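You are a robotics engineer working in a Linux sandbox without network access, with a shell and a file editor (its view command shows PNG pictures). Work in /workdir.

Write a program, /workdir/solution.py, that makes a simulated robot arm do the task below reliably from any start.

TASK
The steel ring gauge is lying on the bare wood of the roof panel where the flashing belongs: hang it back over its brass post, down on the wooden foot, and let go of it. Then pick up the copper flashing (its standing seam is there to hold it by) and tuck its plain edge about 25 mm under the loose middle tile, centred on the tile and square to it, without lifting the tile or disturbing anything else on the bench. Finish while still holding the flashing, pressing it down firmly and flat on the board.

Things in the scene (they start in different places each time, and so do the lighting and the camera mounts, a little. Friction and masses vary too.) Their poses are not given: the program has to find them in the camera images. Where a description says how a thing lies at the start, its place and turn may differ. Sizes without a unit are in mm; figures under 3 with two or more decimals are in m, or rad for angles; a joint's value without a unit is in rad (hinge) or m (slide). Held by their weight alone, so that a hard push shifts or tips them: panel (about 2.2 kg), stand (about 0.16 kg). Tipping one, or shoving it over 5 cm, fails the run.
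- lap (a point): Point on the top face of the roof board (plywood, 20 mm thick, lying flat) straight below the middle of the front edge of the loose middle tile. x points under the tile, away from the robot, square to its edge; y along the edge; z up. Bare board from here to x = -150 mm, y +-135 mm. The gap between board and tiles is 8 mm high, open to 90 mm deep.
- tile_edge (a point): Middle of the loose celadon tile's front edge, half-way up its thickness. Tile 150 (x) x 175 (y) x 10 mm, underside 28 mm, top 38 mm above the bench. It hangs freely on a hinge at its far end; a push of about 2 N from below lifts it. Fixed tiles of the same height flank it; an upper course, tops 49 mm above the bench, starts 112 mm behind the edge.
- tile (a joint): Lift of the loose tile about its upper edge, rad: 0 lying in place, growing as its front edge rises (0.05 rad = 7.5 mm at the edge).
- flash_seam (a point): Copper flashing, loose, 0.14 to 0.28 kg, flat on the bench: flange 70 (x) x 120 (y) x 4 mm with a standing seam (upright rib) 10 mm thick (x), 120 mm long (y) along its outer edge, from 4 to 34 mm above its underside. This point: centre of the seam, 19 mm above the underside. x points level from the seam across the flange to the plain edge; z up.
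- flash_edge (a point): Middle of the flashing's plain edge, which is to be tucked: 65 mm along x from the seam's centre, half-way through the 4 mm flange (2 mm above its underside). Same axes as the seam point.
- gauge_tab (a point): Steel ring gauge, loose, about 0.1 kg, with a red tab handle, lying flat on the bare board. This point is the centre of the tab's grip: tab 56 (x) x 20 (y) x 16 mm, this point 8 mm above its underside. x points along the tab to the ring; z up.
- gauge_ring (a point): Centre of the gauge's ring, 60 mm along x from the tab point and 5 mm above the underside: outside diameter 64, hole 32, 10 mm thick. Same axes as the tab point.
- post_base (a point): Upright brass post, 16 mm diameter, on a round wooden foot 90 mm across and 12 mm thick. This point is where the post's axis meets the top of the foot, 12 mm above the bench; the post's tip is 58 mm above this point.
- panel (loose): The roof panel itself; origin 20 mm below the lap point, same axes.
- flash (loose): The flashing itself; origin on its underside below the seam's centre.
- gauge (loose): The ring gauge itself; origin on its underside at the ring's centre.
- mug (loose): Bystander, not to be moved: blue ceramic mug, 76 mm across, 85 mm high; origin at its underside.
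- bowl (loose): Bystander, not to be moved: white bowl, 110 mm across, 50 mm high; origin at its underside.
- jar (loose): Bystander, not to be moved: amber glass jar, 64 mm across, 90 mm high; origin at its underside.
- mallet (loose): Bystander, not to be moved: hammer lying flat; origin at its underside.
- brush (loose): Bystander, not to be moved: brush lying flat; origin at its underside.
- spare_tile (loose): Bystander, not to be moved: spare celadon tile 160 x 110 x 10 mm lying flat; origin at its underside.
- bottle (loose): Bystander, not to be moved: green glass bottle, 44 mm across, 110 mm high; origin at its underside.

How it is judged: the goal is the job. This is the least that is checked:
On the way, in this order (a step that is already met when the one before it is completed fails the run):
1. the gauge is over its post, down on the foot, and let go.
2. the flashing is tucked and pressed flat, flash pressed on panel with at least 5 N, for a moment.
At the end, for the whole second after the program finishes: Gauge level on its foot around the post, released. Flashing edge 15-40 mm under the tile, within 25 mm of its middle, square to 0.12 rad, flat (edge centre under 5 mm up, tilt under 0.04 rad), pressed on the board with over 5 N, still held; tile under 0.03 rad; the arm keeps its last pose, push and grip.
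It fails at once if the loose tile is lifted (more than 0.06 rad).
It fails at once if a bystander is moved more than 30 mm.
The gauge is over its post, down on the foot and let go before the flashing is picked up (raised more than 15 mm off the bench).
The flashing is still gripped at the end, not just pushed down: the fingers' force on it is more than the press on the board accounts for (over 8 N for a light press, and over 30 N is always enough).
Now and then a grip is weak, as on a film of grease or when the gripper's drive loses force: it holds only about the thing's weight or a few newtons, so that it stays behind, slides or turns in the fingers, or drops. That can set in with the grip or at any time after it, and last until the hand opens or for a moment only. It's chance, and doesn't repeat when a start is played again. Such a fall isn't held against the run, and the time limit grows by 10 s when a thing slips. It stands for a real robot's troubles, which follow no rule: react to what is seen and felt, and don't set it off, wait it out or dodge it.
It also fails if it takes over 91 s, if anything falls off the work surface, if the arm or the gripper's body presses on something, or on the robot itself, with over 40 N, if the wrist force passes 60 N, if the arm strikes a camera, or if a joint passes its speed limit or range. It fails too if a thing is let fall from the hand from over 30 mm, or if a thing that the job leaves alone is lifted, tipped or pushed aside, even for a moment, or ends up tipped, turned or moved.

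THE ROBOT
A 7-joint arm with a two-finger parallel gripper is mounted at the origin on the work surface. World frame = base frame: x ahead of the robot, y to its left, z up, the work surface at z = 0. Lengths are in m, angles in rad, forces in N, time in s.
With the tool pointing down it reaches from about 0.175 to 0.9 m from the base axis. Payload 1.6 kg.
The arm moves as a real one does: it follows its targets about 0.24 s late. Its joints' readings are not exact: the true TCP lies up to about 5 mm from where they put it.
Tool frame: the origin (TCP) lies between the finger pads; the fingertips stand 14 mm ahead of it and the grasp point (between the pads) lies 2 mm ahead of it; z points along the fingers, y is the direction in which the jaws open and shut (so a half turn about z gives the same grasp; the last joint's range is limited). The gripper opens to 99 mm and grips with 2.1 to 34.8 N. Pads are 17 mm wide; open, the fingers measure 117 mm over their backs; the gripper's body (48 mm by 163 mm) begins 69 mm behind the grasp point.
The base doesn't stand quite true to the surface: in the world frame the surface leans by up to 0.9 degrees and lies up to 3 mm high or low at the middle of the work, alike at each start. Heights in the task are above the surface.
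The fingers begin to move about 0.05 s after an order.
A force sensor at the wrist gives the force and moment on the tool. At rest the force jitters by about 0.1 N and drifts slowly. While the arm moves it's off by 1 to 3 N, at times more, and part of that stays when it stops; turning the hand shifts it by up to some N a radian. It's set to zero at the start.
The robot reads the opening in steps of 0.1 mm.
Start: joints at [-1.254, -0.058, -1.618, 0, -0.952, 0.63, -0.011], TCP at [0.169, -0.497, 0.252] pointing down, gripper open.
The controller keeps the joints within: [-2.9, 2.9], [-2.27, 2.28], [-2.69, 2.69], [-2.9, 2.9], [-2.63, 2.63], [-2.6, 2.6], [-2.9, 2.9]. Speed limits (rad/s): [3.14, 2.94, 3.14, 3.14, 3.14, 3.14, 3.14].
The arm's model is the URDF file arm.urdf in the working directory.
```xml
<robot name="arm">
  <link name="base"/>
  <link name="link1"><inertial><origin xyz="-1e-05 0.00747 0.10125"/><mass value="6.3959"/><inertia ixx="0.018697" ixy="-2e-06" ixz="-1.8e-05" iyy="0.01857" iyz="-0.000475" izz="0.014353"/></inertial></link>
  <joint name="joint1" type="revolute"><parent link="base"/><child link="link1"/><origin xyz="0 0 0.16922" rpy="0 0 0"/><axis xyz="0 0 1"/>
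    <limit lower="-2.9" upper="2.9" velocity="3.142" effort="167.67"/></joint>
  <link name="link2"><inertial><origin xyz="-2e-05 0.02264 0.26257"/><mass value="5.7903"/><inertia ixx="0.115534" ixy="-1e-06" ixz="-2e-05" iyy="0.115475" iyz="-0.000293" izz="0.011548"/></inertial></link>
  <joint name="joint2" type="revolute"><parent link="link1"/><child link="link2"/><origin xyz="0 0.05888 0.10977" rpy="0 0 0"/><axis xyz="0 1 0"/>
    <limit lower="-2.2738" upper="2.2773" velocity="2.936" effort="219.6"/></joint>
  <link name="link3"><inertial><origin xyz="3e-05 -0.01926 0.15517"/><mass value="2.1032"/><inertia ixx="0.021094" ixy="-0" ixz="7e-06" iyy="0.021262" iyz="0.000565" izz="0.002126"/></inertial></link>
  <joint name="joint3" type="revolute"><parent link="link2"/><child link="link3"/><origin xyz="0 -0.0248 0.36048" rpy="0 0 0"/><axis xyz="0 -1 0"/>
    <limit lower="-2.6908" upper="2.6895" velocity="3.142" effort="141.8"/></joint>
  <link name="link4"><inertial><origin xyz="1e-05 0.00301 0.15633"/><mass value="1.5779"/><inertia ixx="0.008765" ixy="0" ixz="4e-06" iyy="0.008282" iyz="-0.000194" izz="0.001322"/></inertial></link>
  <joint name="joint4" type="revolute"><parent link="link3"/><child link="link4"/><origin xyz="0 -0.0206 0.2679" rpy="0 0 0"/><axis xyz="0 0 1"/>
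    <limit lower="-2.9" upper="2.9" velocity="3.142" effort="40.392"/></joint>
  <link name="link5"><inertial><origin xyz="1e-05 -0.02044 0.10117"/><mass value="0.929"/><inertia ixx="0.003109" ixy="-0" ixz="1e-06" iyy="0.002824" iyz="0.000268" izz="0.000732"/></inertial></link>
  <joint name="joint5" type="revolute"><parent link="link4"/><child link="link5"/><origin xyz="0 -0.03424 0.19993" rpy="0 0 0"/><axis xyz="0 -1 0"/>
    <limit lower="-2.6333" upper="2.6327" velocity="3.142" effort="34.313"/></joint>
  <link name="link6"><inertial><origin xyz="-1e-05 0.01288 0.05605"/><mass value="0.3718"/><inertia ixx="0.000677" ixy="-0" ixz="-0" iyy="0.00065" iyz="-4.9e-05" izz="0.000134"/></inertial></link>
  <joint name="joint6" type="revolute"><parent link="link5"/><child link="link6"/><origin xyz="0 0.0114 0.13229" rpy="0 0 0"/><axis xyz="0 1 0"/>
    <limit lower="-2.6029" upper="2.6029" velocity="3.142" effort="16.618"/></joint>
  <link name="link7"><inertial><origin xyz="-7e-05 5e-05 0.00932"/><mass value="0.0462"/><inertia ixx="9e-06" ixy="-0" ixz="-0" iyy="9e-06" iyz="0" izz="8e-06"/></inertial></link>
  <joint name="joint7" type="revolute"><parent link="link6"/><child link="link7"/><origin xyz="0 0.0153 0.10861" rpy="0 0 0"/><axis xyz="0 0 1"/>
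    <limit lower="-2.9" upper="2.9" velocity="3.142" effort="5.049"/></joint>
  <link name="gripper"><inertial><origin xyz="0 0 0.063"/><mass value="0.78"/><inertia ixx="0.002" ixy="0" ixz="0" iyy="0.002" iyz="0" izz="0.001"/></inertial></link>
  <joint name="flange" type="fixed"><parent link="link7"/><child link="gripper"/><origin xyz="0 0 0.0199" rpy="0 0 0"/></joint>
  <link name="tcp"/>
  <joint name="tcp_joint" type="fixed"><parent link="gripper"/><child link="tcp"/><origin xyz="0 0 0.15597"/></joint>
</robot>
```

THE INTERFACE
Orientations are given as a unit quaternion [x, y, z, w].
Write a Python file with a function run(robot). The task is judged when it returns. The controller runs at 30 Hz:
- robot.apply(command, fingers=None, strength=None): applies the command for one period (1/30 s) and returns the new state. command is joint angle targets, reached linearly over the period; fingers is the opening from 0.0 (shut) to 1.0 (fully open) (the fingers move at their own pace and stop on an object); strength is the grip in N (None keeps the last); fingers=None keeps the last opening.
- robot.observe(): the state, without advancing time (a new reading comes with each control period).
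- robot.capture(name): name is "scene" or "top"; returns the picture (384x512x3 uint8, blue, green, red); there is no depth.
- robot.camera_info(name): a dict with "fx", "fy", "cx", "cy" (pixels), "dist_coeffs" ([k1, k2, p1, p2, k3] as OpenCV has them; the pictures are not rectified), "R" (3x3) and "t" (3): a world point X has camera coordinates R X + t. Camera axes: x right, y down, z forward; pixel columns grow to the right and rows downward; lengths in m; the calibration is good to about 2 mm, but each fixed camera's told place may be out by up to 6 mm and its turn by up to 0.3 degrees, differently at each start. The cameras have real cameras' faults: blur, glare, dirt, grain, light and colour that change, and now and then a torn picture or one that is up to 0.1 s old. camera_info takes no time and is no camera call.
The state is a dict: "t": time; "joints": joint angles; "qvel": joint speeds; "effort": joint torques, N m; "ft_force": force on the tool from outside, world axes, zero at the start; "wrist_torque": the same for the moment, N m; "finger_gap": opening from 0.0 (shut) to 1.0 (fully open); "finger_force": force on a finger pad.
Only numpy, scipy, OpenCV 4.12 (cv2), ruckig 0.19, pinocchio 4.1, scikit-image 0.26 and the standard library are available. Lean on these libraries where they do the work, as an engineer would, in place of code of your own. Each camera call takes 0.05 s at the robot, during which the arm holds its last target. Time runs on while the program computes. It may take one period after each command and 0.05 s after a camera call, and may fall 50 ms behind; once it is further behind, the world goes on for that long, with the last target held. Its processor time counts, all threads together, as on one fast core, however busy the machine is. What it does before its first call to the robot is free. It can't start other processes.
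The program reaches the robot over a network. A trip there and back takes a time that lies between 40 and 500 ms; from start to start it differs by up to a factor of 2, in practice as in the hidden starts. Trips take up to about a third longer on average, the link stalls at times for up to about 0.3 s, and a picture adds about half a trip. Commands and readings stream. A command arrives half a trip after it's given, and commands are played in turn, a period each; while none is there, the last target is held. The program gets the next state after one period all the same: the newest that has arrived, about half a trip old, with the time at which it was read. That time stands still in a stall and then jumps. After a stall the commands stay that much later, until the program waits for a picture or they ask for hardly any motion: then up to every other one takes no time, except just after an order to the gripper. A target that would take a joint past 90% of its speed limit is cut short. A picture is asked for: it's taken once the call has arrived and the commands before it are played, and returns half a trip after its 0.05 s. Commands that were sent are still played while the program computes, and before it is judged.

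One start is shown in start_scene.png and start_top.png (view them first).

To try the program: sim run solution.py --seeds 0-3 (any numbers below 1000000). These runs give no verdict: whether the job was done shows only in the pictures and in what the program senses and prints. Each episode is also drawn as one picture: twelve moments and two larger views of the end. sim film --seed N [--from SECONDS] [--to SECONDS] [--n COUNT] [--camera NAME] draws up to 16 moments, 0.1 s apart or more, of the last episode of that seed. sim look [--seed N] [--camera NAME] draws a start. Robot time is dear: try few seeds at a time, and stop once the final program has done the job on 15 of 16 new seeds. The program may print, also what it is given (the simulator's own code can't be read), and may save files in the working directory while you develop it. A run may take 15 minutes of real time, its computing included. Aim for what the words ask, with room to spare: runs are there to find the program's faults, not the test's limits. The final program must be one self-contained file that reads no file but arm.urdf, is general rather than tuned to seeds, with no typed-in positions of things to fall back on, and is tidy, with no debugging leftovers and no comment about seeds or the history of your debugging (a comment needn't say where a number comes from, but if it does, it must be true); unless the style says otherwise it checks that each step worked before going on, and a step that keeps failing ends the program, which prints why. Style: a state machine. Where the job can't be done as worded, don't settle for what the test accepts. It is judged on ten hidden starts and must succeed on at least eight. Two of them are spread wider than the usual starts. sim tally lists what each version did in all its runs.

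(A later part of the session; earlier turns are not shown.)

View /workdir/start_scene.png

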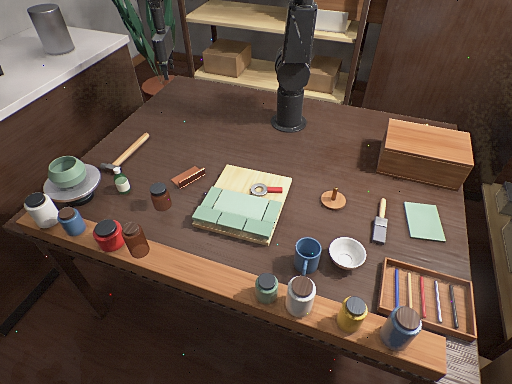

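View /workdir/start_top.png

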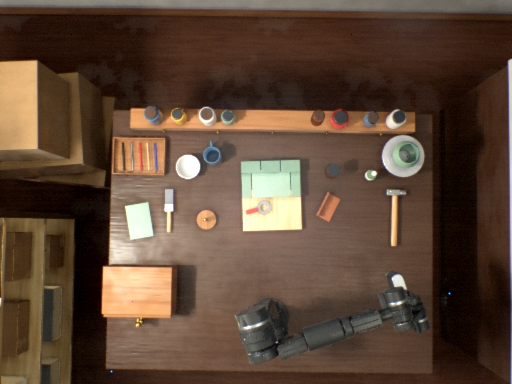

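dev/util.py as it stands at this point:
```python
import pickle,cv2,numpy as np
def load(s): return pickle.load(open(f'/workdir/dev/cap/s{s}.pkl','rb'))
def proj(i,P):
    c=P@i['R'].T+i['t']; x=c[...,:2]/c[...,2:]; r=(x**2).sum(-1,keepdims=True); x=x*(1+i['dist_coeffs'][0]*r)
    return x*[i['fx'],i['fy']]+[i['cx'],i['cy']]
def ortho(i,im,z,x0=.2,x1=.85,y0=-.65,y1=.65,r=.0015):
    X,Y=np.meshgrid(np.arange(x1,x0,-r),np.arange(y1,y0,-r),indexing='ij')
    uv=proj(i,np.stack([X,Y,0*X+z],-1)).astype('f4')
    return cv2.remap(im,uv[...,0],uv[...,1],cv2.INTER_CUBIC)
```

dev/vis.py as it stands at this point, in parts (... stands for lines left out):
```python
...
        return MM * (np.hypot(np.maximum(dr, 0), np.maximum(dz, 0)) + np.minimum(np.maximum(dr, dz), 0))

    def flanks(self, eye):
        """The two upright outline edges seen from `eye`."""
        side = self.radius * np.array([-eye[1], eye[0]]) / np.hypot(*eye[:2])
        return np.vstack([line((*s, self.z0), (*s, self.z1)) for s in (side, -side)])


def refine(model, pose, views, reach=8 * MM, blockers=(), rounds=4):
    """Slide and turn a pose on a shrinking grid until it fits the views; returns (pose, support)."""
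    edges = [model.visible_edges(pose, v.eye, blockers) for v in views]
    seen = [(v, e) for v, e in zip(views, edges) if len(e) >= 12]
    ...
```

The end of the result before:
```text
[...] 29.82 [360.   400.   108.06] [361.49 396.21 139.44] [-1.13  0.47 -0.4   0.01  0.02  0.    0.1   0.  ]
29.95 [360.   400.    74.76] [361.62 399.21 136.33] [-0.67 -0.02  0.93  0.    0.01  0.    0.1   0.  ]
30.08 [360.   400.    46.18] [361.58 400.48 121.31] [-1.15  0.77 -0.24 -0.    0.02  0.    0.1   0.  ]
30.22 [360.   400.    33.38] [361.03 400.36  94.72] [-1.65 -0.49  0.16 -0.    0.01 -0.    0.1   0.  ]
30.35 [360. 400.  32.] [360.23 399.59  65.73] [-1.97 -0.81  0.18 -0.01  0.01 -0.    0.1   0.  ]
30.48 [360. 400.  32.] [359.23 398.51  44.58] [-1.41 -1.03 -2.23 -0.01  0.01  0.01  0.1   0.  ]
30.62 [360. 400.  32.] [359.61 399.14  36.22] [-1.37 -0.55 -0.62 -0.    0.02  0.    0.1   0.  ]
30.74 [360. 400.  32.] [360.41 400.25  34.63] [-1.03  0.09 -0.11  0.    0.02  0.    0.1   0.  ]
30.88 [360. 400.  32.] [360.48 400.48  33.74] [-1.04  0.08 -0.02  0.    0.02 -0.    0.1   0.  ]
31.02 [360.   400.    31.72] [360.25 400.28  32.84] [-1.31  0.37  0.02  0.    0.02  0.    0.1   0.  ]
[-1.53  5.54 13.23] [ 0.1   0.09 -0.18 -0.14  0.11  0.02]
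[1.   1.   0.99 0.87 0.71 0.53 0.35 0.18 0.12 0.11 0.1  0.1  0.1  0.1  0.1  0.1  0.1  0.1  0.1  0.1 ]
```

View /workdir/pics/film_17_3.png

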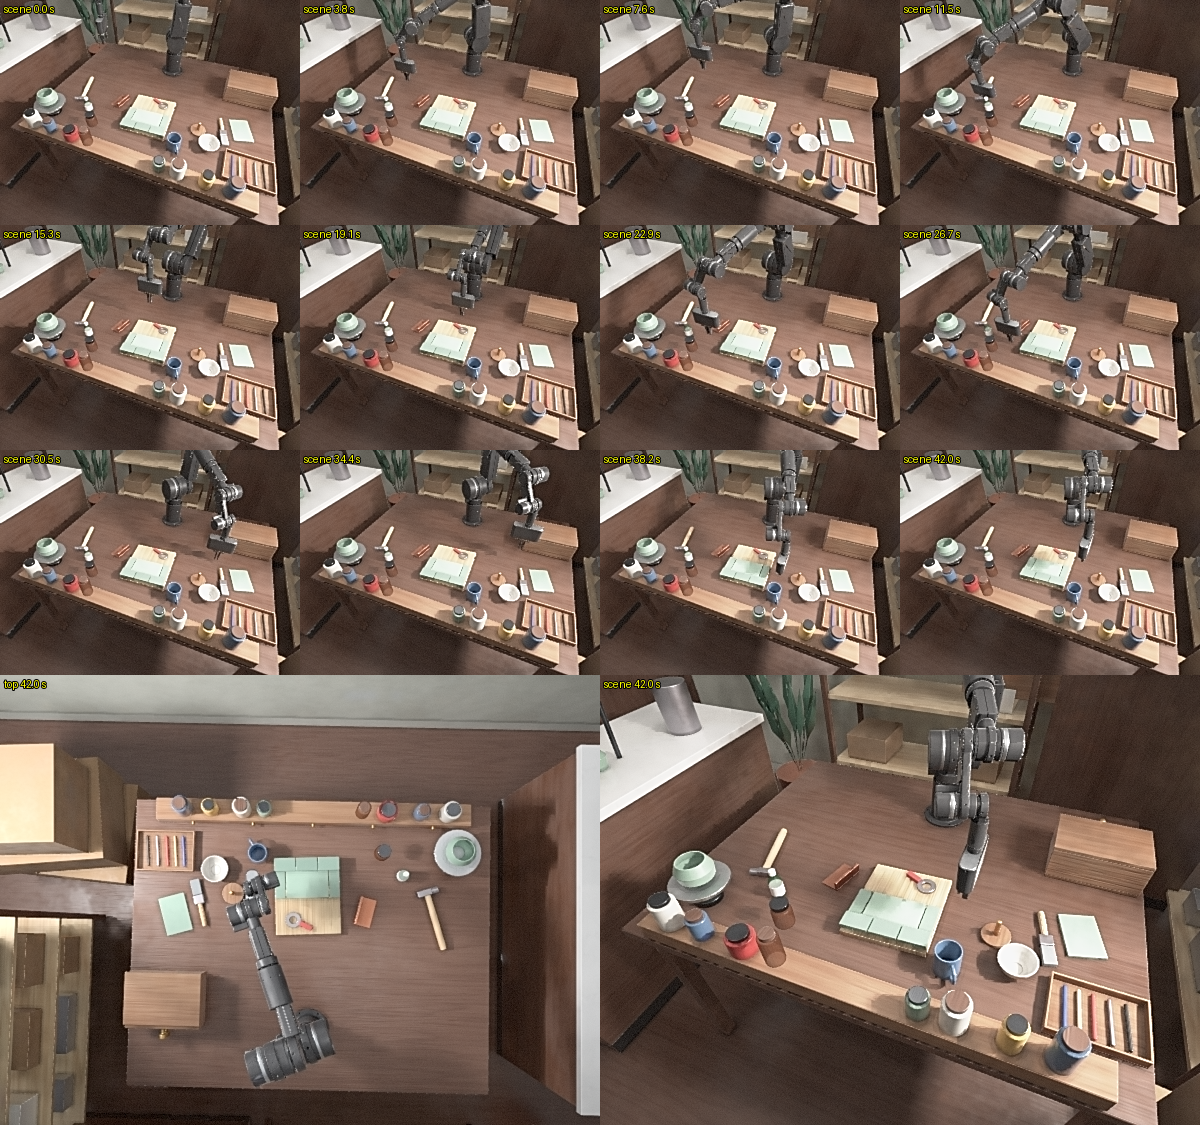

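```bash
cd /workdir; cat > solution.py <<'E'
"""Hang the ring gauge on its post, then tuck the flashing under the loose tile and press it down.

Things are found by fitting edge models to both cameras. A held thing is then measured against
its target in the scene camera alone, so that calibration errors cancel; heights come from touch.

A pose is (x, y, z, yaw, pitch, roll) in bench coordinates, whose z = 0 plane is the work surface.
The hand's frame lies at the TCP, with z up the fingers and y along the jaws' travel.
"""
import itertools
from collections import Counter

import cv2
import numpy as np
import pinocchio as pin
import ruckig
from scipy.ndimage import distance_transform_edt, map_coordinates
from scipy.optimize import linprog
from scipy.spatial.transform import Rotation
from skimage.feature import peak_local_max

MM = 1e-3
PERIOD = 1 / 30

# The work surface in the base frame, the same at each start; calibrated by touch and stereo.
BENCH_R = Rotation.from_rotvec([0.0135, -0.006, 0.0]).as_matrix()
BENCH_P = np.array([0.0, 0.0, -5 * MM])

BOARD_TOP, FOOT_TOP, POST_TIP = 20 * MM, 12 * MM, 70 * MM
FLANGE_REACH = 65 * MM      # from the seam's centre to the plain edge
TUCK_DEPTH = 25 * MM
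LANDING_GAP = 30 * MM       # between plain edge and tile when the flashing is put on the board
SKIM_HEIGHT = 1.5 * MM      # of the flange over the board while it goes under the tile
PRESS_FORCE = 12.0

FINGERTIP = 14 * MM         # below the TCP
FULL_OPENING = 99 * MM
GRIP_FORCE = 34.8
MAX_TWIST = 2.75            # usable range of the last joint
MAX_VISITS = 6              # of any one state
MIN_SUPPORT = 0.25          # edge support below which a fit is not believed


class Failure(Exception):
    """The job cannot go on."""


class Dropped(Exception):
    """The held thing has left the fingers."""


# ------------------------------------------------------------------ poses

def wrap(angle):
    return (angle + np.pi) % (2 * np.pi) - np.pi


def make_pose(x=0.0, y=0.0, z=0.0, yaw=0.0, pitch=0.0, roll=0.0):
    return np.array([x, y, z, yaw, pitch, roll], float)


def rotation(pose):
    """Rotation matrix of a pose, or of each in a stack of poses."""
    return Rotation.from_euler("ZYX", pose[..., 3:]).as_matrix()


def pose_from(position, matrix):
    return np.r_[position, Rotation.from_matrix(matrix).as_euler("ZYX")]


def to_bench(pose, points):
    return np.asarray(points) @ rotation(pose).T + pose[:3]


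def to_local(pose, points):
    return (np.asarray(points) - pose[:3]) @ rotation(pose)


def compose(first, *others):
    for other in others:
        first = pose_from(to_bench(first, other[:3]), rotation(first) @ rotation(other))
    return first


def invert(pose):
    return pose_from(to_local(pose, np.zeros(3)), rotation(pose).T)


def raised(pose, rise):
    return pose + make_pose(z=rise)


def at_height(pose, z):
    return raised(pose, z - pose[2])


def to_polar(pose):
    """(radius, azimuth, z, twist, pitch, roll); the twist is the last joint's share of the yaw."""
    azimuth = np.arctan2(pose[1], pose[0])
    return np.array([np.hypot(*pose[:2]), azimuth, pose[2], wrap(pose[3] - azimuth), *pose[4:]])


def from_polar(polar):
    radius, azimuth, z, turn, pitch, roll = polar
    return make_pose(radius * np.cos(azimuth), radius * np.sin(azimuth), z, azimuth + turn, pitch, roll)


def twist(pose):
    return to_polar(pose)[3]


# ------------------------------------------------------------------ shapes (arguments in mm)

def line(a, b, step=6):
    """Edge samples between two points: one row (position in m, unit tangent) each."""
    a, b = np.array(a, float), np.array(b, float)
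    length = np.linalg.norm(b - a)
    n = max(1, round(length / step))
    points = a + np.outer((np.arange(n) + 0.5) / n, b - a)
    return np.hstack([points * MM, np.tile((b - a) / length, (n, 1))])


def polyline(*corners, step=6):
    return np.vstack([line(a, b, step) for a, b in zip(corners, corners[1:])])


def rectangle(x0, x1, y, z, step=6):
    return polyline((x0, -y, z), (x1, -y, z), (x1, y, z), (x0, y, z), (x0, -y, z), step=step)


def circle(radius, z, step=6):
    angles = np.linspace(0, 2 * np.pi, round(2 * np.pi * radius / step), endpoint=False)
    c, s, zero = np.cos(angles), np.sin(angles), np.zeros_like(angles)
    return np.column_stack([radius * MM * c, radius * MM * s, zero + z * MM, -s, c, zero])


def grid(xs, ys, zs):
    return np.array(list(itertools.product(xs, ys, zs))) * MM


def signed_distance(*excesses):
    """Distance to a solid, from how far points lie beyond each pair of its faces."""
    excess = np.array(excesses)
    return np.sqrt((np.maximum(excess, 0) ** 2).sum(0)) + np.minimum(excess.max(0), 0)


class Box:
    """A block, symmetric in y."""

    def __init__(self, x0, x1, y, z0, z1):
        self.centre = np.array([x0 + x1, 0, z0 + z1]) * MM / 2
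        self.half = np.array([x1 - x0, 2 * y, z1 - z0]) * MM / 2

    def distance(self, points):
        return signed_distance(*np.moveaxis(np.abs(points - self.centre) - self.half, -1, 0))


class Cylinder:
    """An upright cylinder, or a tube if it has a bore."""

    def __init__(self, radius, z0, z1, bore=-np.inf):
        self.radius, self.z0, self.z1, self.bore = radius, z0, z1, bore

    def distance(self, points):
        r, z = np.hypot(points[..., 0], points[..., 1]) / MM, points[..., 2] / MM
        return MM * signed_distance(np.maximum(r - self.radius, self.bore - r), np.maximum(self.z0 - z, z - self.z1))

    def flanks(self, eye):
        """The two upright outline edges seen from `eye`."""
        side = self.radius * np.array([-eye[1], eye[0]]) / np.hypot(*eye[:2])
        return np.vstack([line((*s, self.z0), (*s, self.z1)) for s in (side, -side)])


class Model:
    """A rigid thing: its solids, its edges, and the turns at which it is looked for."""

    def __init__(self, name, solids, edges, yaws=(0.0,)):
        self.name, self.solids, self.edges, self.yaws = name, solids, np.vstack(edges), yaws

    def distance(self, pose, points):
        local = to_local(pose, points)
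        return np.min([solid.distance(local) for solid in self.solids], axis=0)

    def visible_edges(self, pose, eye, blockers=()):
        """The edge samples hidden neither by the thing itself nor by the (model, pose) blockers."""
        eye = to_local(pose, eye)
        sight = eye / np.linalg.norm(eye)
        edges = np.vstack([self.edges] + [s.flanks(eye) for s in self.solids if isinstance(s, Cylinder)])
        edges = edges[np.abs(edges[:, 3:] @ sight) < 0.9]
        rays = to_bench(pose, edges[:, None, :3] + np.outer(np.geomspace(2 * MM, 0.25, 30), sight))
        near = [(m, p) for m, p in [(self, pose), *blockers] if np.linalg.norm(p[:2] - pose[:2]) < 0.35]
        return edges[np.min([m.distance(p, rays) for m, p in near], axis=(0, 2)) > -0.3 * MM]


class Part(Model):
    """A thing to be handled. Both are reddish at `patch`, and about as wide on both sides of `middle`."""

    def __init__(self, name, solids, edges, *, patch, middle, underside, balance, thickness, grasps):
        super().__init__(name, solids, edges, np.radians(np.arange(0, 360, 7.5)))
        self.patch, self.underside = patch, underside
        self.middle, self.balance, self.thickness = middle * MM, balance * MM, thickness * MM
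        self.grasps = grasps  # hand poses in the part's frame, the preferred one first


PANEL = Model(
    "panel", [Box(-150, 168, 135, 0, 20), Box(0, 168, 135, 28, 38), Box(112, 168, 135, 20, 49)],
    [polyline((0, 135, 20), (-150, 135, 20), (-150, -135, 20), (0, -135, 20), step=12),
     polyline((112, 135, 38), (0, 135, 38), (0, -135, 38), (112, -135, 38), step=12),
     rectangle(112, 168, 135, 49, step=12)],
    np.radians(np.arange(-75, 76, 3)))
STAND = Model("stand", [Cylinder(45, 0, 12), Cylinder(8, 12, 70)], [circle(45, 12, 4), circle(45, 0, 8), circle(8, 69)])
GAUGE = Part(
    "gauge", [Cylinder(32, 0, 10, bore=16), Box(-88, -32, 10, 0, 16)],
    [circle(r, z, 4) for r in (16, 32) for z in (0, 10)] + [rectangle(-88, -32, 10, z, 4) for z in (0, 16)],
    patch=grid(range(-80, -39, 8), (-3, 3), [16]), middle=-28, balance=-22, thickness=20,
    underside=np.vstack([circle(31, 0)[:, :3], grid(range(-86, -30, 5), (-9, 9), [0])]),
    grasps=[make_pose(x=x * MM, z=16.5 * MM) for x in (-56, -51, -63, -70)])
FLASH = Part(
    "flashing", [Box(-5, 65, 60, 0, 4), Box(-5, 5, 60, 0, 34)],
    [rectangle(5, 65, 60, 4), rectangle(-5, 5, 60, 34), line((-5, -60, 0), (-5, 60, 0))]
    + [line((x, y, 4), (x, y, 34)) for x in (-5, 5) for y in (-60, 60)],
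    patch=grid((15, 30, 45, 55), range(-48, 49, 16), [4]), middle=30, balance=15, thickness=10,
    underside=grid(np.linspace(-4, 64, 12), np.linspace(-59, 59, 17), [0]),
    grasps=[make_pose(y=y * MM, z=23 * MM, yaw=np.pi / 2) for y in (0, 12, -12, 24, -24, 36, -36)])
BYSTANDERS = [
    Model("bowl", [Cylinder(55, 44, 50), Cylinder(40, 0, 44)], [circle(55, 50)]),
    Model("mug", [Cylinder(38, 0, 85)], [circle(38, 85), circle(38, 0)]),
    Model("bottle", [Cylinder(22, 0, 75), Cylinder(11, 75, 110)], [circle(22, 0), circle(22, 70), circle(11, 110)]),
    Model("jar", [Cylinder(32, 0, 90)], [circle(29, 90), circle(32, 0)])]
HAND = Model("hand", [Box(-14, 14, 24, -15, 67), Box(-28, 28, 86, 63, 150), Cylinder(45, 150, 300)],
             [rectangle(-24, 24, 82, z, 12) for z in (67, 90)] + [line((0, -82, 67), (0, 82, 67), 12)])


def hand_points(opening):
    """Points on the outside of the hand, in its own frame."""
    back = opening / MM / 2 + 9
    return np.vstack([HAND.edges[:, :3], grid((-9, 9), (-back, back), range(-14, 67, 10))])


# ------------------------------------------------------------------ vision

def sample(image, pixels):
    pixels = np.asarray(pixels, np.float32)
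    values = cv2.remap(image, pixels.reshape(-1, pixels.shape[-2], 2), None, cv2.INTER_LINEAR)
    return values.reshape(*pixels.shape[:-1], -1)


def edge_field(lab, blur):
    """Per pixel: edge strength (0 to 1) times the cosine and sine of twice the edge normal's angle."""
    light = cv2.GaussianBlur(lab[..., 0], (0, 0), blur)
    colour = cv2.GaussianBlur(lab[..., 1:], (0, 0), 1.4 * blur)
    image = np.dstack([light, 1.5 * colour])
    gx, gy = (cv2.Scharr(image, cv2.CV_32F, *order, scale=1 / 32) for order in ((1, 0), (0, 1)))
    xx, yy, xy = (cv2.transform(a * b, np.ones((1, 3))) for a, b in ((gx, gx), (gy, gy), (gx, gy)))
    slope = np.sqrt(xx + yy) + 1e-6
    gain = 1 / (slope * (slope + 4.0))
    return np.dstack([(xx - yy) * gain, 2 * xy * gain])


class View:
    """Three or more frames of one camera, merged. `shift` registers it with the other camera."""
    ZOOM = 2

    def __init__(self, info, frames, shift):
        self.info, self.shift = info, shift
        self.R = np.asarray(info["R"]) @ BENCH_R
        self.t = np.asarray(info["R"]) @ BENCH_P + info["t"]
        stack = np.array(frames, np.float32)
        level = stack.mean((1, 2, 3), keepdims=True) + 1e-3
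        stack *= level.mean() / level / 255
        # Leaving out each pixel's extremes gets rid of a torn frame.
        image = (stack.sum(0) - stack.max(0) - stack.min(0)) / (len(frames) - 2)
        self.lab = cv2.resize(cv2.cvtColor(np.clip(image, 0, 1), cv2.COLOR_BGR2Lab), None,
                              fx=self.ZOOM, fy=self.ZOOM, interpolation=cv2.INTER_CUBIC)
        self.field = edge_field(self.lab, 1.1)

    @property
    def eye(self):
        return -self.R.T @ self.t - self.shift

    def project(self, points):
        camera = (points + self.shift) @ self.R.T + self.t
        x, y = camera[..., 0] / camera[..., 2], camera[..., 1] / camera[..., 2]
        k1, k2, p1, p2, k3 = self.info["dist_coeffs"]
        r2 = x * x + y * y
        radial = 1 + r2 * (k1 + r2 * (k2 + r2 * k3))
        u = (x * radial + 2 * p1 * x * y + p2 * (r2 + 2 * x * x)) * self.info["fx"] + self.info["cx"]
        v = (y * radial + 2 * p2 * x * y + p1 * (r2 + 2 * y * y)) * self.info["fy"] + self.info["cy"]
        return (np.stack([u, v], -1) + 0.5) * self.ZOOM - 0.5

    def redness(self, points):
        return np.median(sample(self.lab, self.project(points))[:, 1])

    def support(self, edges, poses):
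        """For each pose, how well the edge samples lie on and along edges of the picture."""
        turn = rotation(poses).transpose(0, 2, 1)
        points = edges[:, :3] @ turn + poses[:, None, :3]
        pixels = self.project(points)
        tx, ty = np.moveaxis(self.project(points + MM * edges[:, 3:] @ turn) - pixels, -1, 0)
        cosine, sine = np.moveaxis(sample(self.field, pixels), -1, 0)
        return ((cosine * (ty * ty - tx * tx) - sine * 2 * tx * ty) / (tx * tx + ty * ty)).mean(1)


def refine(model, pose, views, blockers=(), reach=8 * MM, may_turn=True, rounds=3):
    """Slide and turn a pose on a shrinking grid until it fits the views; returns (pose, support)."""
    seen = [(view, model.visible_edges(pose, view.eye, blockers)) for view in views]
    seen = [(view, edges) for view, edges in seen if len(edges) >= 15]
    if not seen:
        return pose, 0.0
    step = 2.5 * MM
    turn = (model.yaws[1] - model.yaws[0]) / 2 if may_turn and len(model.yaws) > 1 else 0.0
    span = round(reach / step)
    for _ in range(rounds):
        slides = step * np.arange(-span, span + 1)
        poses = pose + np.array(list(itertools.product(slides, slides, [0], np.unique([-turn, 0, turn]), [0], [0])))
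        support = sum(view.support(edges, poses) for view, edges in seen) / len(views)
        pose = poses[support.argmax()]
        step, turn, span = 0.4 * step, 0.5 * turn, 2
    return pose, support.max()


class PlanView:
    """The top picture, resampled onto a grid over the arm's side of the bench."""
    CELL = 3 * MM
    CORNER = np.array([0.05, -0.78])
    SHAPE = (320, 520)

    def __init__(self, top):
        self.eye = top.eye
        xy = self.CORNER + self.CELL * np.moveaxis(np.indices(self.SHAPE), 0, -1)
        self.points = np.dstack([xy, np.zeros(self.SHAPE)])
        self.lab = sample(top.lab, top.project(self.points))
        self.field = cv2.GaussianBlur(edge_field(self.lab, 0.9), (0, 0), 0.7)

    def candidates(self, model):
        """Level poses within reach at which the model's outline from above matches, best first."""
        edges = model.visible_edges(make_pose(), np.array([MM, 0, 1.0]))
        half = int(np.linalg.norm(edges[:, :2], axis=1).max() / self.CELL) + 2
        matches = []
        for yaw in model.yaws:
            points, tangents = (to_bench(make_pose(yaw=yaw), part) for part in np.hsplit(edges, 2))
            rows, columns = np.rint(points[:, :2].T / self.CELL).astype(int) + half
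            tx, ty = tangents[:, :2].T
            template = np.zeros((2 * half + 1, 2 * half + 1, 2), np.float32)
            template[rows, columns] = np.column_stack([tx * tx - ty * ty, -2 * tx * ty])
            matches.append(cv2.matchTemplate(self.field, template, cv2.TM_CCORR))
        matches = np.array(matches)
        for i, j in peak_local_max(matches.max(0), min_distance=4, num_peaks=150, exclude_border=False):
            spot = self.points[i + half, j + half]
            x, y, _ = spot + (self.eye - spot) * np.median(edges[:, 2]) / self.eye[2]
            if 0.2 < np.hypot(x, y) < 0.9:
                yield make_pose(x, y, yaw=model.yaws[matches[:, i, j].argmax()])

    def clutter(self, known):
        """Whatever stands out from the bench besides the known things; if it is bulky it may be tall."""
        light = self.lab[..., 0]
        coarse = cv2.resize(light, None, fx=0.25, fy=0.25, interpolation=cv2.INTER_AREA).astype(np.uint8)
        bright = light > cv2.resize(cv2.medianBlur(coarse, 45), self.SHAPE[::-1]) + 10.0
        bright[bright] = np.min([m.distance(p, self.points[bright]) for m, p in known], axis=0) > 25 * MM
        disc = cv2.getStructuringElement(cv2.MORPH_ELLIPSE, (25, 25))
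        bulky = cv2.morphologyEx(bright.astype(np.uint8), cv2.MORPH_OPEN, disc)
        bulky = cv2.dilate(bulky, np.ones((9, 9))) > 0
        outline = bright & (np.linalg.norm(self.field, axis=2) > 0.4)  # glare has no sharp outline
        return [Clutter(outline, 30 * MM, self.eye), Clutter(outline & bulky, 150 * MM, self.eye)]


class Clutter:
    """Unmodelled things of at most some height, known by their outline in the plan view."""

    def __init__(self, outline, height, eye):
        self.gaps, self.height, self.eye = distance_transform_edt(~outline) * PlanView.CELL, height, eye

    def distance(self, points):
        apparent = self.eye[:2] + (points[:, :2] - self.eye[:2]) * self.eye[2] / (self.eye[2] - self.height)
        gap = map_coordinates(self.gaps, ((apparent - PlanView.CORNER) / PlanView.CELL).T, order=1, mode="nearest")
        return np.hypot(gap, np.maximum(points[:, 2] - self.height, 0))


class Bench:
    """What the cameras have shown: `poses` maps each model to where the thing is."""

    def __init__(self, robot):
        self.robot = robot
        self.shifts = {"top": np.zeros(3), "scene": np.zeros(3)}
        self.poses, self.clutter, self.scene_eye = {}, [], None

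    def view(self, camera, frames=3):
        pictures = [self.robot.capture(camera) for _ in range(frames)]
        return View(self.robot.camera_info(camera), pictures, self.shifts[camera])

    def others(self, *models):
        return [(model, pose) for model, pose in self.poses.items() if model not in models]

    def survey(self):
        """Find everything; returns the name of a thing that the job needs and that was not found, if any."""
        views = top, scene = self.view("top", 4), self.view("scene", 5)
        self.poses = {}
        if not self.register(top, scene):
            return PANEL.name
        plan = PlanView(top)
        for model in (*BYSTANDERS[:2], STAND, *BYSTANDERS[2:]):
            self.find_standing(model, plan, views)
        for part in (GAUGE, FLASH):
            self.find_part(part, plan, views)
        for model in (STAND, GAUGE, FLASH):
            if model not in self.poses:
                return model.name
        self.track(STAND, [scene], reach=3 * MM)
        self.clutter, self.scene_eye = plan.clutter(self.others()), scene.eye
        return None

    def find_again(self, part):
        """Find a part that has left the hand, and whatever it may have nudged; tells whether it was found."""
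        views = top, scene = self.view("top"), self.view("scene", 4)
        self.poses.pop(part, None)
        self.track(PANEL, views, reach=5 * MM)
        self.track(STAND, views, reach=35 * MM)
        self.track(STAND, [scene], reach=3 * MM)
        self.find_part(part, PlanView(top), views)
        return part in self.poses

    def register(self, top, scene):
        """Find the panel, and shift both cameras so that they agree on its place."""
        guesses = itertools.islice(PlanView(top).candidates(PANEL), 3)
        from_top, top_support = max((refine(PANEL, guess, [top]) for guess in guesses), key=lambda fit: fit[1])
        from_scene, _ = refine(PANEL, from_top, [scene], reach=30 * MM, may_turn=False, rounds=1)
        from_scene, scene_support = refine(PANEL, from_scene, [scene], rounds=4)
        if min(top_support, scene_support) < MIN_SUPPORT:
            return False
        self.poses[PANEL] = 0.4 * from_top + 0.6 * from_scene  # the nearer camera errs less
        for name, view, seen in (("top", top, from_top), ("scene", scene, from_scene)):
            view.shift = self.shifts[name] = view.shift + seen[:3] - self.poses[PANEL][:3]
        return True

    def keep_best(self, model, fits):
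        pose, score = max(fits, key=lambda fit: fit[1], default=(None, 0.0))
        if score > MIN_SUPPORT:
            self.poses[model] = pose

    def track(self, model, views, reach):
        self.keep_best(model, [refine(model, self.poses[model], views, self.others(model), reach)])

    def find_standing(self, model, plan, views):
        known = self.others()
        vacant = (pose for pose in plan.candidates(model)
                  if all(m.distance(p, raised(pose, 10 * MM)[:3]) > 15 * MM for m, p in known))
        self.keep_best(model, [refine(model, pose, views, known) for pose in itertools.islice(vacant, 6)])

    def find_part(self, part, plan, views):
        def colour(pose):
            around = pose[:3] * [1, 1, 0] + circle(110, 0)[:, :3]
            excess = max(view.redness(to_bench(pose, part.patch)) - view.redness(around) for view in views)
            return np.clip(excess / 8, 0, 1)

        known, fits = self.others(part), []
        turned_round = make_pose(x=2 * part.middle, yaw=np.pi)
        reddish = (pose for pose in plan.candidates(part) if colour(pose) > 0.4)
        for candidate in itertools.islice(reddish, 5):
            for guess in (candidate, compose(candidate, turned_round)):
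                pose, _ = refine(part, self.at_rest(part, guess), views, known, rounds=2)
                pose = self.at_rest(part, pose)
                poses, supports = zip(*(refine(part, pose, [view], known, reach=2.5 * MM, rounds=2) for view in views))
                pose = np.average(poses, axis=0, weights=np.square(supports) + 1e-6)
                fits.append((pose, np.mean(supports) * (0.5 + 0.5 * colour(pose))))
        self.keep_best(part, fits)

    def ground(self, points):
        """Height of what a flat thing would lie on at each point: bench, board or the stand's foot."""
        height = np.zeros(len(points))
        for model, top in ((STAND, FOOT_TOP), (PANEL, BOARD_TOP)):
            if model in self.poses:
                height[model.distance(self.poses[model], points * [1, 1, 0] + [0, 0, top / 2]) < -2 * MM] = top
        return height

    def at_rest(self, part, pose):
        """The pose with the height and tilt at which the part's centre of mass lies lowest on the ground."""
        level = make_pose(*pose[:2], yaw=pose[3])
        ground = self.ground(to_bench(level, part.underside))
        if np.ptp(ground) == 0:
            return raised(level, ground[0])
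        plane = np.column_stack([np.ones(len(ground)), part.underside[:, :2]])
        z, along, across = linprog([1, part.balance, 0], -plane, -ground, bounds=[(0, 1), (-0.6, 0.6), (-0.6, 0.6)]).x
        return level + make_pose(z=z, pitch=-np.arctan(along), roll=np.arctan(across))

    def clearance(self, points, *ignored):
        """The least distance from the points to anything on the bench but the ignored models."""
        return min([model.distance(pose, points).min() for model, pose in self.others(*ignored)]
                   + [clutter.distance(points).min() for clutter in self.clutter])


# ------------------------------------------------------------------ arm

class Arm:
    """Cartesian motion, touch and grip. While `load` is set, losing it raises Dropped."""
    DRIVEN = [0, 1, 2, 3, 4, 6]  # the sixth joint is redundant with the hand down, and stays put
    HAND_TO_TOOL = np.diag([-1.0, 1.0, -1.0])

    def __init__(self, robot):
        self.model = pin.buildModelFromUrdf("arm.urdf")
        self.data, self.tcp = self.model.createData(), self.model.getFrameId("tcp")
        self.robot, self.state = robot, robot.observe()
        self.joints = np.array(self.state["joints"])
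        self.height_error = 0.0
        self.target = self.pose
        self.load = None

    @property
    def pose(self):
        pin.framesForwardKinematics(self.model, self.data, np.asarray(self.state["joints"]))
        tool = self.data.oMf[self.tcp]
        pose = pose_from(BENCH_R.T @ (tool.translation - BENCH_P), BENCH_R.T @ tool.rotation @ self.HAND_TO_TOOL)
        return raised(pose, -self.height_error)

    @property
    def force(self):
        return BENCH_R.T @ self.state["ft_force"]

    @property
    def opening(self):
        return self.state["finger_gap"] * FULL_OPENING

    @property
    def grip_is_firm(self):
        return self.state["finger_force"] > 0.7 * GRIP_FORCE

    def solve(self, pose):
        position = BENCH_R @ raised(pose, self.height_error)[:3] + BENCH_P
        turn = BENCH_R @ rotation(pose) @ self.HAND_TO_TOOL
        joints = self.joints.copy()
        for _ in range(12):
            jacobian = pin.computeFrameJacobian(self.model, self.data, joints, self.tcp, pin.LOCAL_WORLD_ALIGNED)
            pin.framesForwardKinematics(self.model, self.data, joints)
            tool = self.data.oMf[self.tcp]
            error = np.r_[position - tool.translation, pin.log3(turn @ tool.rotation.T)]
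            in_range = np.all((self.model.lowerPositionLimit < joints) & (joints < self.model.upperPositionLimit))
            if np.abs(error).max() < 1e-6 and in_range:
                return joints
            joints[self.DRIVEN] += np.linalg.solve(jacobian[:, self.DRIVEN], error)
        raise Failure(f"the arm cannot reach {pose.round(3)}")

    def step(self, pose=None, **gripper):
        if pose is not None:
            self.joints, self.target = self.solve(pose), pose
        self.state = self.robot.apply(self.joints, **gripper)

    def has_lost_load(self):
        return self.load is not None and self.opening < self.load.thickness / 2

    def check_load(self):
        if self.has_lost_load():
            raise Dropped

    def wait(self, seconds, until=lambda: False):
        for _ in range(round(seconds / PERIOD)):
            self.step()
            self.check_load()
            if until():
                return

    def settle(self, tolerance=0.7 * MM):
        def arrived():
            error = self.pose - self.target
            return np.linalg.norm(error[:3]) < tolerance and 0.1 * abs(wrap(error[3])) < tolerance
        self.wait(1.2, arrived)

    def resting_force(self):
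        readings = []
        for _ in range(4):
            self.step()
            readings.append(self.force)
        return np.mean(readings, axis=0)

    def move(self, goal, speed=0.4, until=None):
        """Move round the base to the goal. Stops where the hand is, and returns True, once `until` holds."""
        request, course, planner = ruckig.InputParameter(6), ruckig.OutputParameter(6), ruckig.Ruckig(6, PERIOD)
        request.current_position, request.target_position = list(to_polar(self.target)), list(to_polar(goal))
        scale = np.array([1, 2, 1, 4.5, 3, 3])
        request.max_velocity, request.max_acceleration, request.max_jerk = (list(k * scale) for k in (speed, 0.9, 6))
        request.synchronization = ruckig.Synchronization.Phase
        result = ruckig.Result.Working
        while result == ruckig.Result.Working:
            if self.has_lost_load():
                request.control_interface = ruckig.ControlInterface.Velocity  # brake
            result = planner.update(request, course)
            course.pass_to_input(request)
            self.step(from_polar(course.new_position))
            if until and until():
                self.step(self.pose)
                return True
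        self.check_load()
        return False

    def guarded_move(self, goal, speed, limit):
        """Move and settle, unless the force changes by `limit`; tells whether the hand got there."""
        rest = self.resting_force()

        def blocked():
            return np.linalg.norm(self.force - rest) > limit

        if self.move(goal, speed, blocked):
            return False
        self.wait(1.0, lambda: blocked() or np.linalg.norm((self.pose - goal)[:3]) < 0.7 * MM)
        if blocked():
            self.step(self.pose)
            return False
        return True

    def touch(self, lowest, speed=8 * MM, limit=2.5):
        """Creep down until something pushes back; returns the hand's height then, or None at `lowest`."""
        rest, read_at = self.resting_force()[2], None
        for _ in range(round(((self.target[2] - lowest) / speed + 2.0) / PERIOD)):
            stalled, read_at = self.state["t"] == read_at, self.state["t"]
            self.step(None if stalled else at_height(self.target, max(lowest, self.target[2] - speed * PERIOD)))
            self.check_load()
            height = self.pose[2]
            if self.force[2] - rest > limit:
                self.step(at_height(self.target, height))
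                return height
            if height < lowest + MM:
                break
        return None

    def press(self, force, rest, seconds=3.5):
        """Push down until the force is steadily `force` above `rest`; tells whether it got there."""
        steady, bias = 0, 0.0
        for _ in range(round(seconds / PERIOD)):
            shortfall = force - (self.force[2] - rest[2])
            bias = np.clip(bias + 0.1 * MM * shortfall * PERIOD, -2 * MM, 5 * MM)
            self.step(at_height(self.target, self.pose[2] - bias - 0.25 * MM * shortfall))
            self.check_load()
            steady = steady + 1 if abs(shortfall) < 0.15 * force else 0
            if steady >= 15:
                return True
        return False

    def correct_height(self, error):
        """Take into account that the hand is `error` lower than the joints say."""
        self.height_error += error
        self.target = raised(self.target, -error)

    def open(self, opening):
        self.load = None
        self.step(fingers=opening / FULL_OPENING, strength=GRIP_FORCE)
        self.wait(1.0, lambda: abs(self.opening - opening) < 3 * MM)

    def close_on(self, part):
        """Shut the fingers; tells whether they hold the part firmly."""
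        self.step(fingers=0.0, strength=GRIP_FORCE)
        self.wait(1.2, lambda: self.grip_is_firm)
        self.wait(0.2)
        if self.grip_is_firm and abs(self.opening - part.thickness) < 3 * MM:
            self.load = part
        return self.load is part


# ------------------------------------------------------------------ the job

class Job:
    """The state machine: each state is a method that returns the next one, or None when done."""

    def __init__(self, robot):
        self.arm, self.bench = Arm(robot), Bench(robot)
        self.home = self.arm.target
        self.part = GAUGE           # the part being worked on
        self.in_hand = None         # its pose in the hand's frame
        self.hang_yaw = None        # the gauge's turn on the post
        self.height_known = False   # whether the fingertips have touched the board yet

    def run(self):
        state, visits = self.survey, Counter()
        while state:
            visits[state, self.part] += 1
            if visits[state, self.part] > MAX_VISITS:
                raise Failure(f"step '{state.__name__}' keeps failing")
            self.report(state.__name__)
            try:
                state = state()
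            except Dropped:
                state = self.retry(self.find_again, f"the {self.part.name} has left the fingers")

    def report(self, message):
        print(f"{self.arm.state['t']:5.1f} s  {message}")

    def retry(self, state, reason):
        self.report(f"! {reason}")
        return state

    # ---- helpers

    def hand_for(self, part_pose):
        return compose(part_pose, invert(self.in_hand))

    def held_pose(self):
        return compose(self.arm.pose, self.in_hand)

    def blockers(self):
        return self.bench.others(self.part) + [(HAND, self.arm.pose)]

    def on_post(self, height):
        return make_pose(*self.bench.poses[STAND][:2], height, self.hang_yaw)

    def on_board(self, depth):
        """The flashing's pose, centred and square, with its plain edge `depth` under the tile."""
        return compose(self.bench.poses[PANEL], make_pose(depth - FLANGE_REACH, 0, BOARD_TOP))

    def travel(self, goal, speed=0.4):
        """Go up, across and down to the goal, no higher than it takes to clear everything."""
        arm = self.arm
        points, ignored = hand_points(arm.opening), ()
        if arm.load:
            points, ignored = np.vstack([points, to_bench(self.in_hand, self.part.underside[::2])]), (self.part,)
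        route = [from_polar(polar) for polar in np.linspace(to_polar(arm.target), to_polar(goal), 30)]
        swept = np.vstack([to_bench(at_height(pose, 0), points) for pose in route])
        height = max(min(arm.target[2], 0.12), goal[2])
        while height < 0.25 and self.bench.clearance(swept + [0, 0, height], *ignored) < 18 * MM:
            height += 15 * MM
        if height > arm.target[2] + MM:
            arm.move(at_height(arm.target, height))
        if height > goal[2] + MM:
            arm.move(at_height(goal, height), speed)
            arm.settle(5 * MM)
        arm.move(goal, speed)
        arm.settle(2 * MM)

    def choose_grasp(self, destinations):
        """The (grasp, opening, destination) with most room for the hand and least turning of the wrist.

        `destinations` lists (pose of the part, merit in m of room)."""
        part, pose, options = self.part, self.bench.poses[self.part], []
        for grasp, margin in itertools.product(part.grasps, np.array([20, 16, 12, 9, 6]) * MM):
            opening = part.thickness + 2 * margin
            points = hand_points(opening)
            points[:, 2] = np.maximum(points[:, 2], 0)  # the tips are meant to come close to the ground
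            room = self.bench.clearance(to_bench(compose(pose, grasp), points), part)
            merit = min(room, margin, 16 * MM) - 0.15 * np.linalg.norm((grasp - part.grasps[0])[:3])
            options.append((merit, grasp, opening))
        _, grasp, opening = max(options, key=lambda option: option[0])

        options = []
        for way, (destination, merit) in itertools.product((grasp, grasp + make_pose(yaw=np.pi)), destinations):
            start, end = twist(compose(pose, way)), twist(compose(destination, way))
            if max(abs(start), abs(end) + 0.15) < MAX_TWIST:
                turning = abs(end - start) + 0.3 * abs(start - twist(self.arm.target))
                options.append((merit - 2 * MM * turning, way, destination))
        if not options:
            raise Failure(f"the wrist cannot turn the {part.name} far enough")
        _, grasp, destination = max(options, key=lambda option: option[0])
        return grasp, opening, destination

    def hanging_options(self):
        """Poses of the gauge on the foot with the ring in the scene camera's sight, each with its merit."""
        stand = self.bench.poses[STAND]
        dx, dy, _ = self.bench.scene_eye - stand[:3]
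        points = np.vstack([to_bench(GAUGE.grasps[0], hand_points(40 * MM)), rectangle(-88, -40, 10, 0)[:, :3]])
        options = []
        for turn in np.radians(np.arange(-100, 101, 10)):
            pose = make_pose(*stand[:2], FOOT_TOP, np.arctan2(dy, dx) + turn)
            room = self.bench.clearance(to_bench(pose, points), STAND, GAUGE)
            options.append((pose, min(room, 35 * MM) - 3 * MM * turn ** 2))
        return options

    def pick(self, grasp, opening):
        """Lower the open hand over the part and grip it; returns what went wrong, if anything."""
        arm, pose = self.arm, self.bench.poses[self.part]
        hand = compose(pose, grasp)
        arm.open(opening)
        self.travel(raised(hand, 40 * MM))
        if not arm.guarded_move(hand if self.height_known else raised(hand, 4 * MM), 0.03, 6.0):
            return f"the fingers met something above the {self.part.name}"
        if not self.height_known:
            touched = arm.touch(hand[2] - 12 * MM)
            if touched is None:
                return "the fingertips did not find the board"
            arm.correct_height(touched - pose[2] - FINGERTIP)
            self.height_known = True
            arm.move(hand)
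            arm.settle(MM)
        self.in_hand = invert(grasp)
        if arm.close_on(self.part):
            return None
        missed = abs(arm.opening - self.part.thickness) > 3 * MM
        arm.open(opening)
        if not missed:
            self.report("! the grip is weak")
            if arm.close_on(self.part):
                return None
        return f"no firm grip on the {self.part.name}"

    def sight_gauge(self, reach):
        """Look at the held gauge: (its pose if level, or None if it is not seen level in the fingers)."""
        view, blockers, expected = self.bench.view("scene"), self.blockers(), self.held_pose()
        pivot = make_pose(x=invert(self.in_hand)[0], z=9 * MM)
        fits = {}
        for droop in (0.0, -0.5, -0.25, 0.25, 0.5, 0.8):
            guess = compose(expected, pivot, make_pose(pitch=droop), invert(pivot))
            fits[droop] = refine(GAUGE, guess, [view], blockers, reach, may_turn=False)
        pose, support = fits[0.0]
        return pose if support > max(MIN_SUPPORT, 0.97 * max(fit[1] for fit in fits.values())) else None

    def sight_flashing(self):
        """Update the held flashing's pose in the hand from a picture; tells whether it was seen there."""
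        pose, support = refine(FLASH, self.held_pose(), [self.bench.view("scene")], self.blockers(), 15 * MM, False)
        if support > MIN_SUPPORT:
            self.in_hand = compose(invert(self.arm.pose), pose)
        return support > MIN_SUPPORT

    # ---- states: looking

    def survey(self):
        missing = self.bench.survey()
        return self.retry(self.survey, f"the {missing} was not found") if missing else self.pick_gauge

    def find_again(self):
        """Take the arm out of the cameras' way and look for the part."""
        arm = self.arm
        arm.open(max(arm.opening, self.part.thickness + 20 * MM))
        arm.move(at_height(arm.target, max(arm.target[2], 0.12)))
        aside = to_polar(arm.target)
        aside[:3], aside[4:] = (0.4, to_polar(self.home)[1] + 0.2, 0.15), 0
        self.travel(from_polar(aside), 0.6)
        if not self.bench.find_again(self.part):
            return self.retry(self.find_again, f"the {self.part.name} was not found lying right side up")
        if self.part is GAUGE and np.linalg.norm((self.bench.poses[GAUGE] - self.bench.poses[STAND])[:2]) < 12 * MM:
            self.part = FLASH  # the gauge lies round its post
        return self.pick_gauge if self.part is GAUGE else self.pick_flashing

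    # ---- states: the gauge

    def pick_gauge(self):
        grasp, opening, destination = self.choose_grasp(self.hanging_options())
        self.hang_yaw = destination[3]
        trouble = self.pick(grasp, opening)
        return self.retry(self.find_again, trouble) if trouble else self.carry_gauge

    def carry_gauge(self):
        """Stop short of the post, where a drooping ring cannot strike it, and look at the gauge."""
        self.travel(self.hand_for(compose(self.on_post(POST_TIP + 20 * MM), make_pose(x=-40 * MM))))
        self.arm.settle()
        pose = self.sight_gauge(18 * MM)
        if pose is None or not self.arm.grip_is_firm:
            return self.retry(self.lay_gauge_down, "the gauge has slipped in the fingers")
        self.in_hand = compose(invert(self.arm.pose), pose)
        return self.align_gauge

    def align_gauge(self):
        above = self.on_post(POST_TIP + 8 * MM)
        self.arm.move(self.hand_for(above), 0.1)
        self.arm.settle()
        pose = self.sight_gauge(8 * MM)
        if pose is None or not self.arm.grip_is_firm:
            return self.retry(self.lay_gauge_down, "the gauge has slipped in the fingers")
        self.in_hand = compose(invert(self.arm.pose), pose)
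        if np.linalg.norm((pose - above)[:2]) > 4 * MM:
            return self.retry(self.align_gauge, "the ring is not over the post yet")
        self.arm.move(self.hand_for(above))
        return self.lower_gauge

    def lower_gauge(self):
        arm = self.arm
        seated = self.hand_for(self.on_post(FOOT_TOP))
        threaded = arm.touch(self.hand_for(self.on_post(POST_TIP - 8 * MM))[2], 15 * MM, 2.0) is None
        if not (threaded and arm.guarded_move(raised(seated, 4 * MM), 0.04, 7.0)
                and arm.touch(seated[2] - 7 * MM, limit=2.0) is not None):
            arm.move(self.hand_for(self.on_post(POST_TIP + 8 * MM)), 0.06)
            return self.retry(self.align_gauge, "the gauge did not go down onto the foot")
        return self.release_gauge

    def release_gauge(self):
        arm, resting = self.arm, self.on_post(FOOT_TOP)
        arm.wait(0.2)
        arm.open(40 * MM)
        arm.move(raised(arm.target, 0.1))
        arm.settle(10 * MM)
        pose, support = refine(GAUGE, resting, [self.bench.view("scene")], self.blockers(), 15 * MM)
        offset = np.linalg.norm((pose - resting)[:2])
        if support < MIN_SUPPORT or offset > 10 * MM:
            return self.retry(self.find_again, "the gauge is not seen on its foot")
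        self.report(f"the gauge lies on the foot, {offset / MM:.1f} mm off the post's axis")
        self.bench.poses[GAUGE], self.part = pose, FLASH
        return self.pick_flashing

    def lay_gauge_down(self):
        """Put the gauge on free bench along an arc about the ring's far rim, which levels it if it droops."""
        arm, held = self.arm, self.held_pose()
        length = 32 * MM - invert(self.in_hand)[0]
        arc = [make_pose(length * (1 - np.cos(a)), 0, length * np.sin(a) + 3 * MM) for a in np.radians([90, 60, 30, 0])]
        hand = to_bench(invert(self.in_hand), hand_points(60 * MM))
        points = np.vstack([GAUGE.underside[::3], hand[::3], to_bench(arc[0], hand[::3])])
        spots = [make_pose(x, y, yaw=held[3]) for x, y, _ in grid(range(300, 650, 30), range(-450, 451, 30), [0])]
        spots.sort(key=lambda spot: np.linalg.norm((spot - held)[:2]))
        for spot in spots:
            if self.bench.clearance(to_bench(spot, points), GAUGE) > 30 * MM:
                route = [self.hand_for(compose(spot, stage)) for stage in arc]
                if all(abs(twist(pose)) < MAX_TWIST and to_polar(pose)[0] > 0.28 for pose in route):
                    break
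        else:
            raise Failure("there is no free place to put the gauge down")
        arm.move(at_height(arm.target, POST_TIP + length + 25 * MM), 0.15)
        arm.move(at_height(route[0], arm.target[2]))
        arm.move(route[0])
        arm.step(strength=GRIP_FORCE / 4)
        for pose in route[1:]:
            if arm.move(pose, 0.08, lambda: arm.force[2] > 15):
                break
        arm.settle(2 * MM)
        return self.find_again

    # ---- states: the flashing

    def pick_flashing(self):
        grasp, opening, _ = self.choose_grasp([(self.on_board(0.0), 0.0)])
        trouble = self.pick(grasp, opening)
        if trouble:
            return self.retry(self.find_again, trouble)
        panel, pose = self.bench.poses[PANEL], self.bench.poses[FLASH]
        overlap = to_local(panel, to_bench(pose, FLASH.underside))[:, 0].max() + 15 * MM
        if pose[2] > BOARD_TOP / 2 and overlap > 0:  # draw it clear of the tiles before lifting it
            self.arm.move(self.arm.target + make_pose(*rotation(panel) @ [-overlap, 0, SKIM_HEIGHT]), 0.05)
            self.arm.settle(2 * MM)
        return self.carry_flashing

    def carry_flashing(self):
        self.travel(self.hand_for(raised(self.on_board(-LANDING_GAP), 25 * MM)))
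        if not self.sight_flashing():
            self.report("! the flashing is not seen squarely in the fingers")
        return self.land_flashing

    def land_flashing(self):
        """Set the flashing on the board: it meets the board early if it has slid or turned in the fingers."""
        arm, landed = self.arm, self.hand_for(self.on_board(-LANDING_GAP))
        rest = arm.resting_force()
        touched = arm.touch(landed[2] - 8 * MM) if arm.guarded_move(raised(landed, 4 * MM), 0.025, 4.0) else arm.pose[2]
        if touched is None:
            return self.retry(self.find_again, "the flashing did not meet the board")
        if touched > landed[2] + 2 * MM or not arm.grip_is_firm:
            arm.press(6.0, rest, 1.5)
            return self.retry(self.regrip_flashing, "the flashing has slipped in the fingers")
        self.in_hand = raised(self.in_hand, landed[2] - touched)
        return self.tuck_flashing

    def regrip_flashing(self):
        """Let the flashing lie flat on the board where it is, and take it afresh."""
        arm = self.arm
        arm.step(at_height(arm.target, arm.pose[2]))
        arm.open(30 * MM)
        self.in_hand = at_height(self.in_hand, -FLASH.grasps[0][2])
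        arm.move(at_height(arm.target, BOARD_TOP - self.in_hand[2]), 0.05)
        arm.settle()
        if arm.close_on(FLASH):
            return self.tuck_flashing
        if arm.opening < FLASH.thickness / 2:
            return self.retry(self.find_again, "the seam is no longer between the fingers")
        return self.retry(self.regrip_flashing, "the grip is weak")

    def tuck_flashing(self):
        """Look where the flashing is, and skim it over the board to its place; done once it is seen there."""
        arm = self.arm
        arm.move(at_height(arm.target, BOARD_TOP + SKIM_HEIGHT - self.in_hand[2]))
        arm.settle()
        if not self.sight_flashing():
            return self.retry(self.find_again, "the flashing is not seen in the fingers")
        goal = raised(self.on_board(TUCK_DEPTH), SKIM_HEIGHT)
        along, across, _ = to_local(goal, self.held_pose()[:3])
        if abs(along) < 3 * MM and abs(across) < 6 * MM:
            self.report(f"the edge is {(TUCK_DEPTH + along) / MM:.1f} mm under the tile, {across / MM:.1f} mm off centre")
            return self.press_flashing
        if not arm.guarded_move(self.hand_for(goal), 0.03, 5.0):
            arm.move(self.hand_for(raised(self.on_board(-LANDING_GAP), SKIM_HEIGHT)), 0.05)
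            arm.settle()
            return self.retry(self.regrip_flashing, "the flashing caught on its way in")
        return self.tuck_flashing

    def press_flashing(self):
        arm, flat = self.arm, BOARD_TOP - self.in_hand[2]
        rest = arm.resting_force()
        pressed = arm.press(PRESS_FORCE, rest)
        if not arm.grip_is_firm or abs(arm.pose[2] - flat) > 2 * MM:
            return self.retry(self.regrip_flashing, "the flashing has slipped in the fingers")
        if not pressed:
            return self.retry(self.tuck_flashing, "the push did not become steady")
        self.report(f"done: pressing with {arm.force[2] - rest[2]:.1f} N, gripping with {arm.state['finger_force']:.1f} N")
        return None


def run(robot):
    cv2.setNumThreads(1)
    try:
        Job(robot).run()
    except Failure as failure:
        print(f"Giving up: {failure}")
E
cd dev; cat > t4.py <<'E'
import sys,time; sys.path.insert(0,'/workdir')
from util import load
import solution as S
from solution import *
np.set_printoptions(precision=3,suppress=True,linewidth=200); cv2.setNumThreads(1)
def draw(v,items,z=2,bl=()):
    im=(np.clip(cv2.cvtColor(v.lab,cv2.COLOR_Lab2BGR),0,1)*255).astype('u1'); im=cv2.resize(im,None,fx=z,fy=z,interpolation=cv2.INTER_CUBIC)
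    for m,p in items:
        for u in (v.project(to_bench(p,m.visible_edges(p,v.eye,bl)[:,:3]))+.5)*z-.5: cv2.circle(im,tuple(int(round(a)) for a in u),1,(255,0,255),-1)
    return im
def crop(im,c,w,h): return cv2.getRectSubPix(im,(w,h),(float(round(c[0]))+.5,float(round(c[1]))+.5))
class Fake:
    def __init__(s,d): s.d=d; s.i=0
    def capture(s,n): s.i+=1; return s.d[n][s.i%len(s.d[n])]
    def camera_info(s,n): return s.d['info'][n]
kb=Bench.keep_best
def keep(self,m,fits):
    f=sorted(fits,key=lambda x:-x[1])
    if f:
        o=[x for x in f if np.linalg.norm((x[0]-f[0][0])[:2])>.02]
        print(f' {m.name[:4]} {f[0][1]:.2f}/{o[0][1] if o else 0:.2f}',end='')
    kb(self,m,fits)
Bench.keep_best=keep
if __name__=='__main__':
  T=[]
  for s in range(16):
    b=Bench(Fake(load(s))); t=time.process_time(); r=b.survey(); print(' |',s,r,round(time.process_time()-t,2),b.poses[FLASH][[0,1,3]])
    v=b.view('top'); im=draw(v,b.others(),1)
    P=PlanView(v)
    for c,col in zip(b.clutter,[(255,255,0),(0,0,255)]):
        u=v.project(P.points[c.gaps==0]).round().astype(int); im[u[:,1],u[:,0]]=col
    T.append(cv2.resize(im[240:640,190:890],None,fx=.7,fy=.7,interpolation=cv2.INTER_AREA))
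  cv2.imwrite('v.png',np.vstack([np.hstack(T[i*4:i*4+4]) for i in range(4)]))
E
OMP_NUM_THREADS=1 python3 t4.py
```

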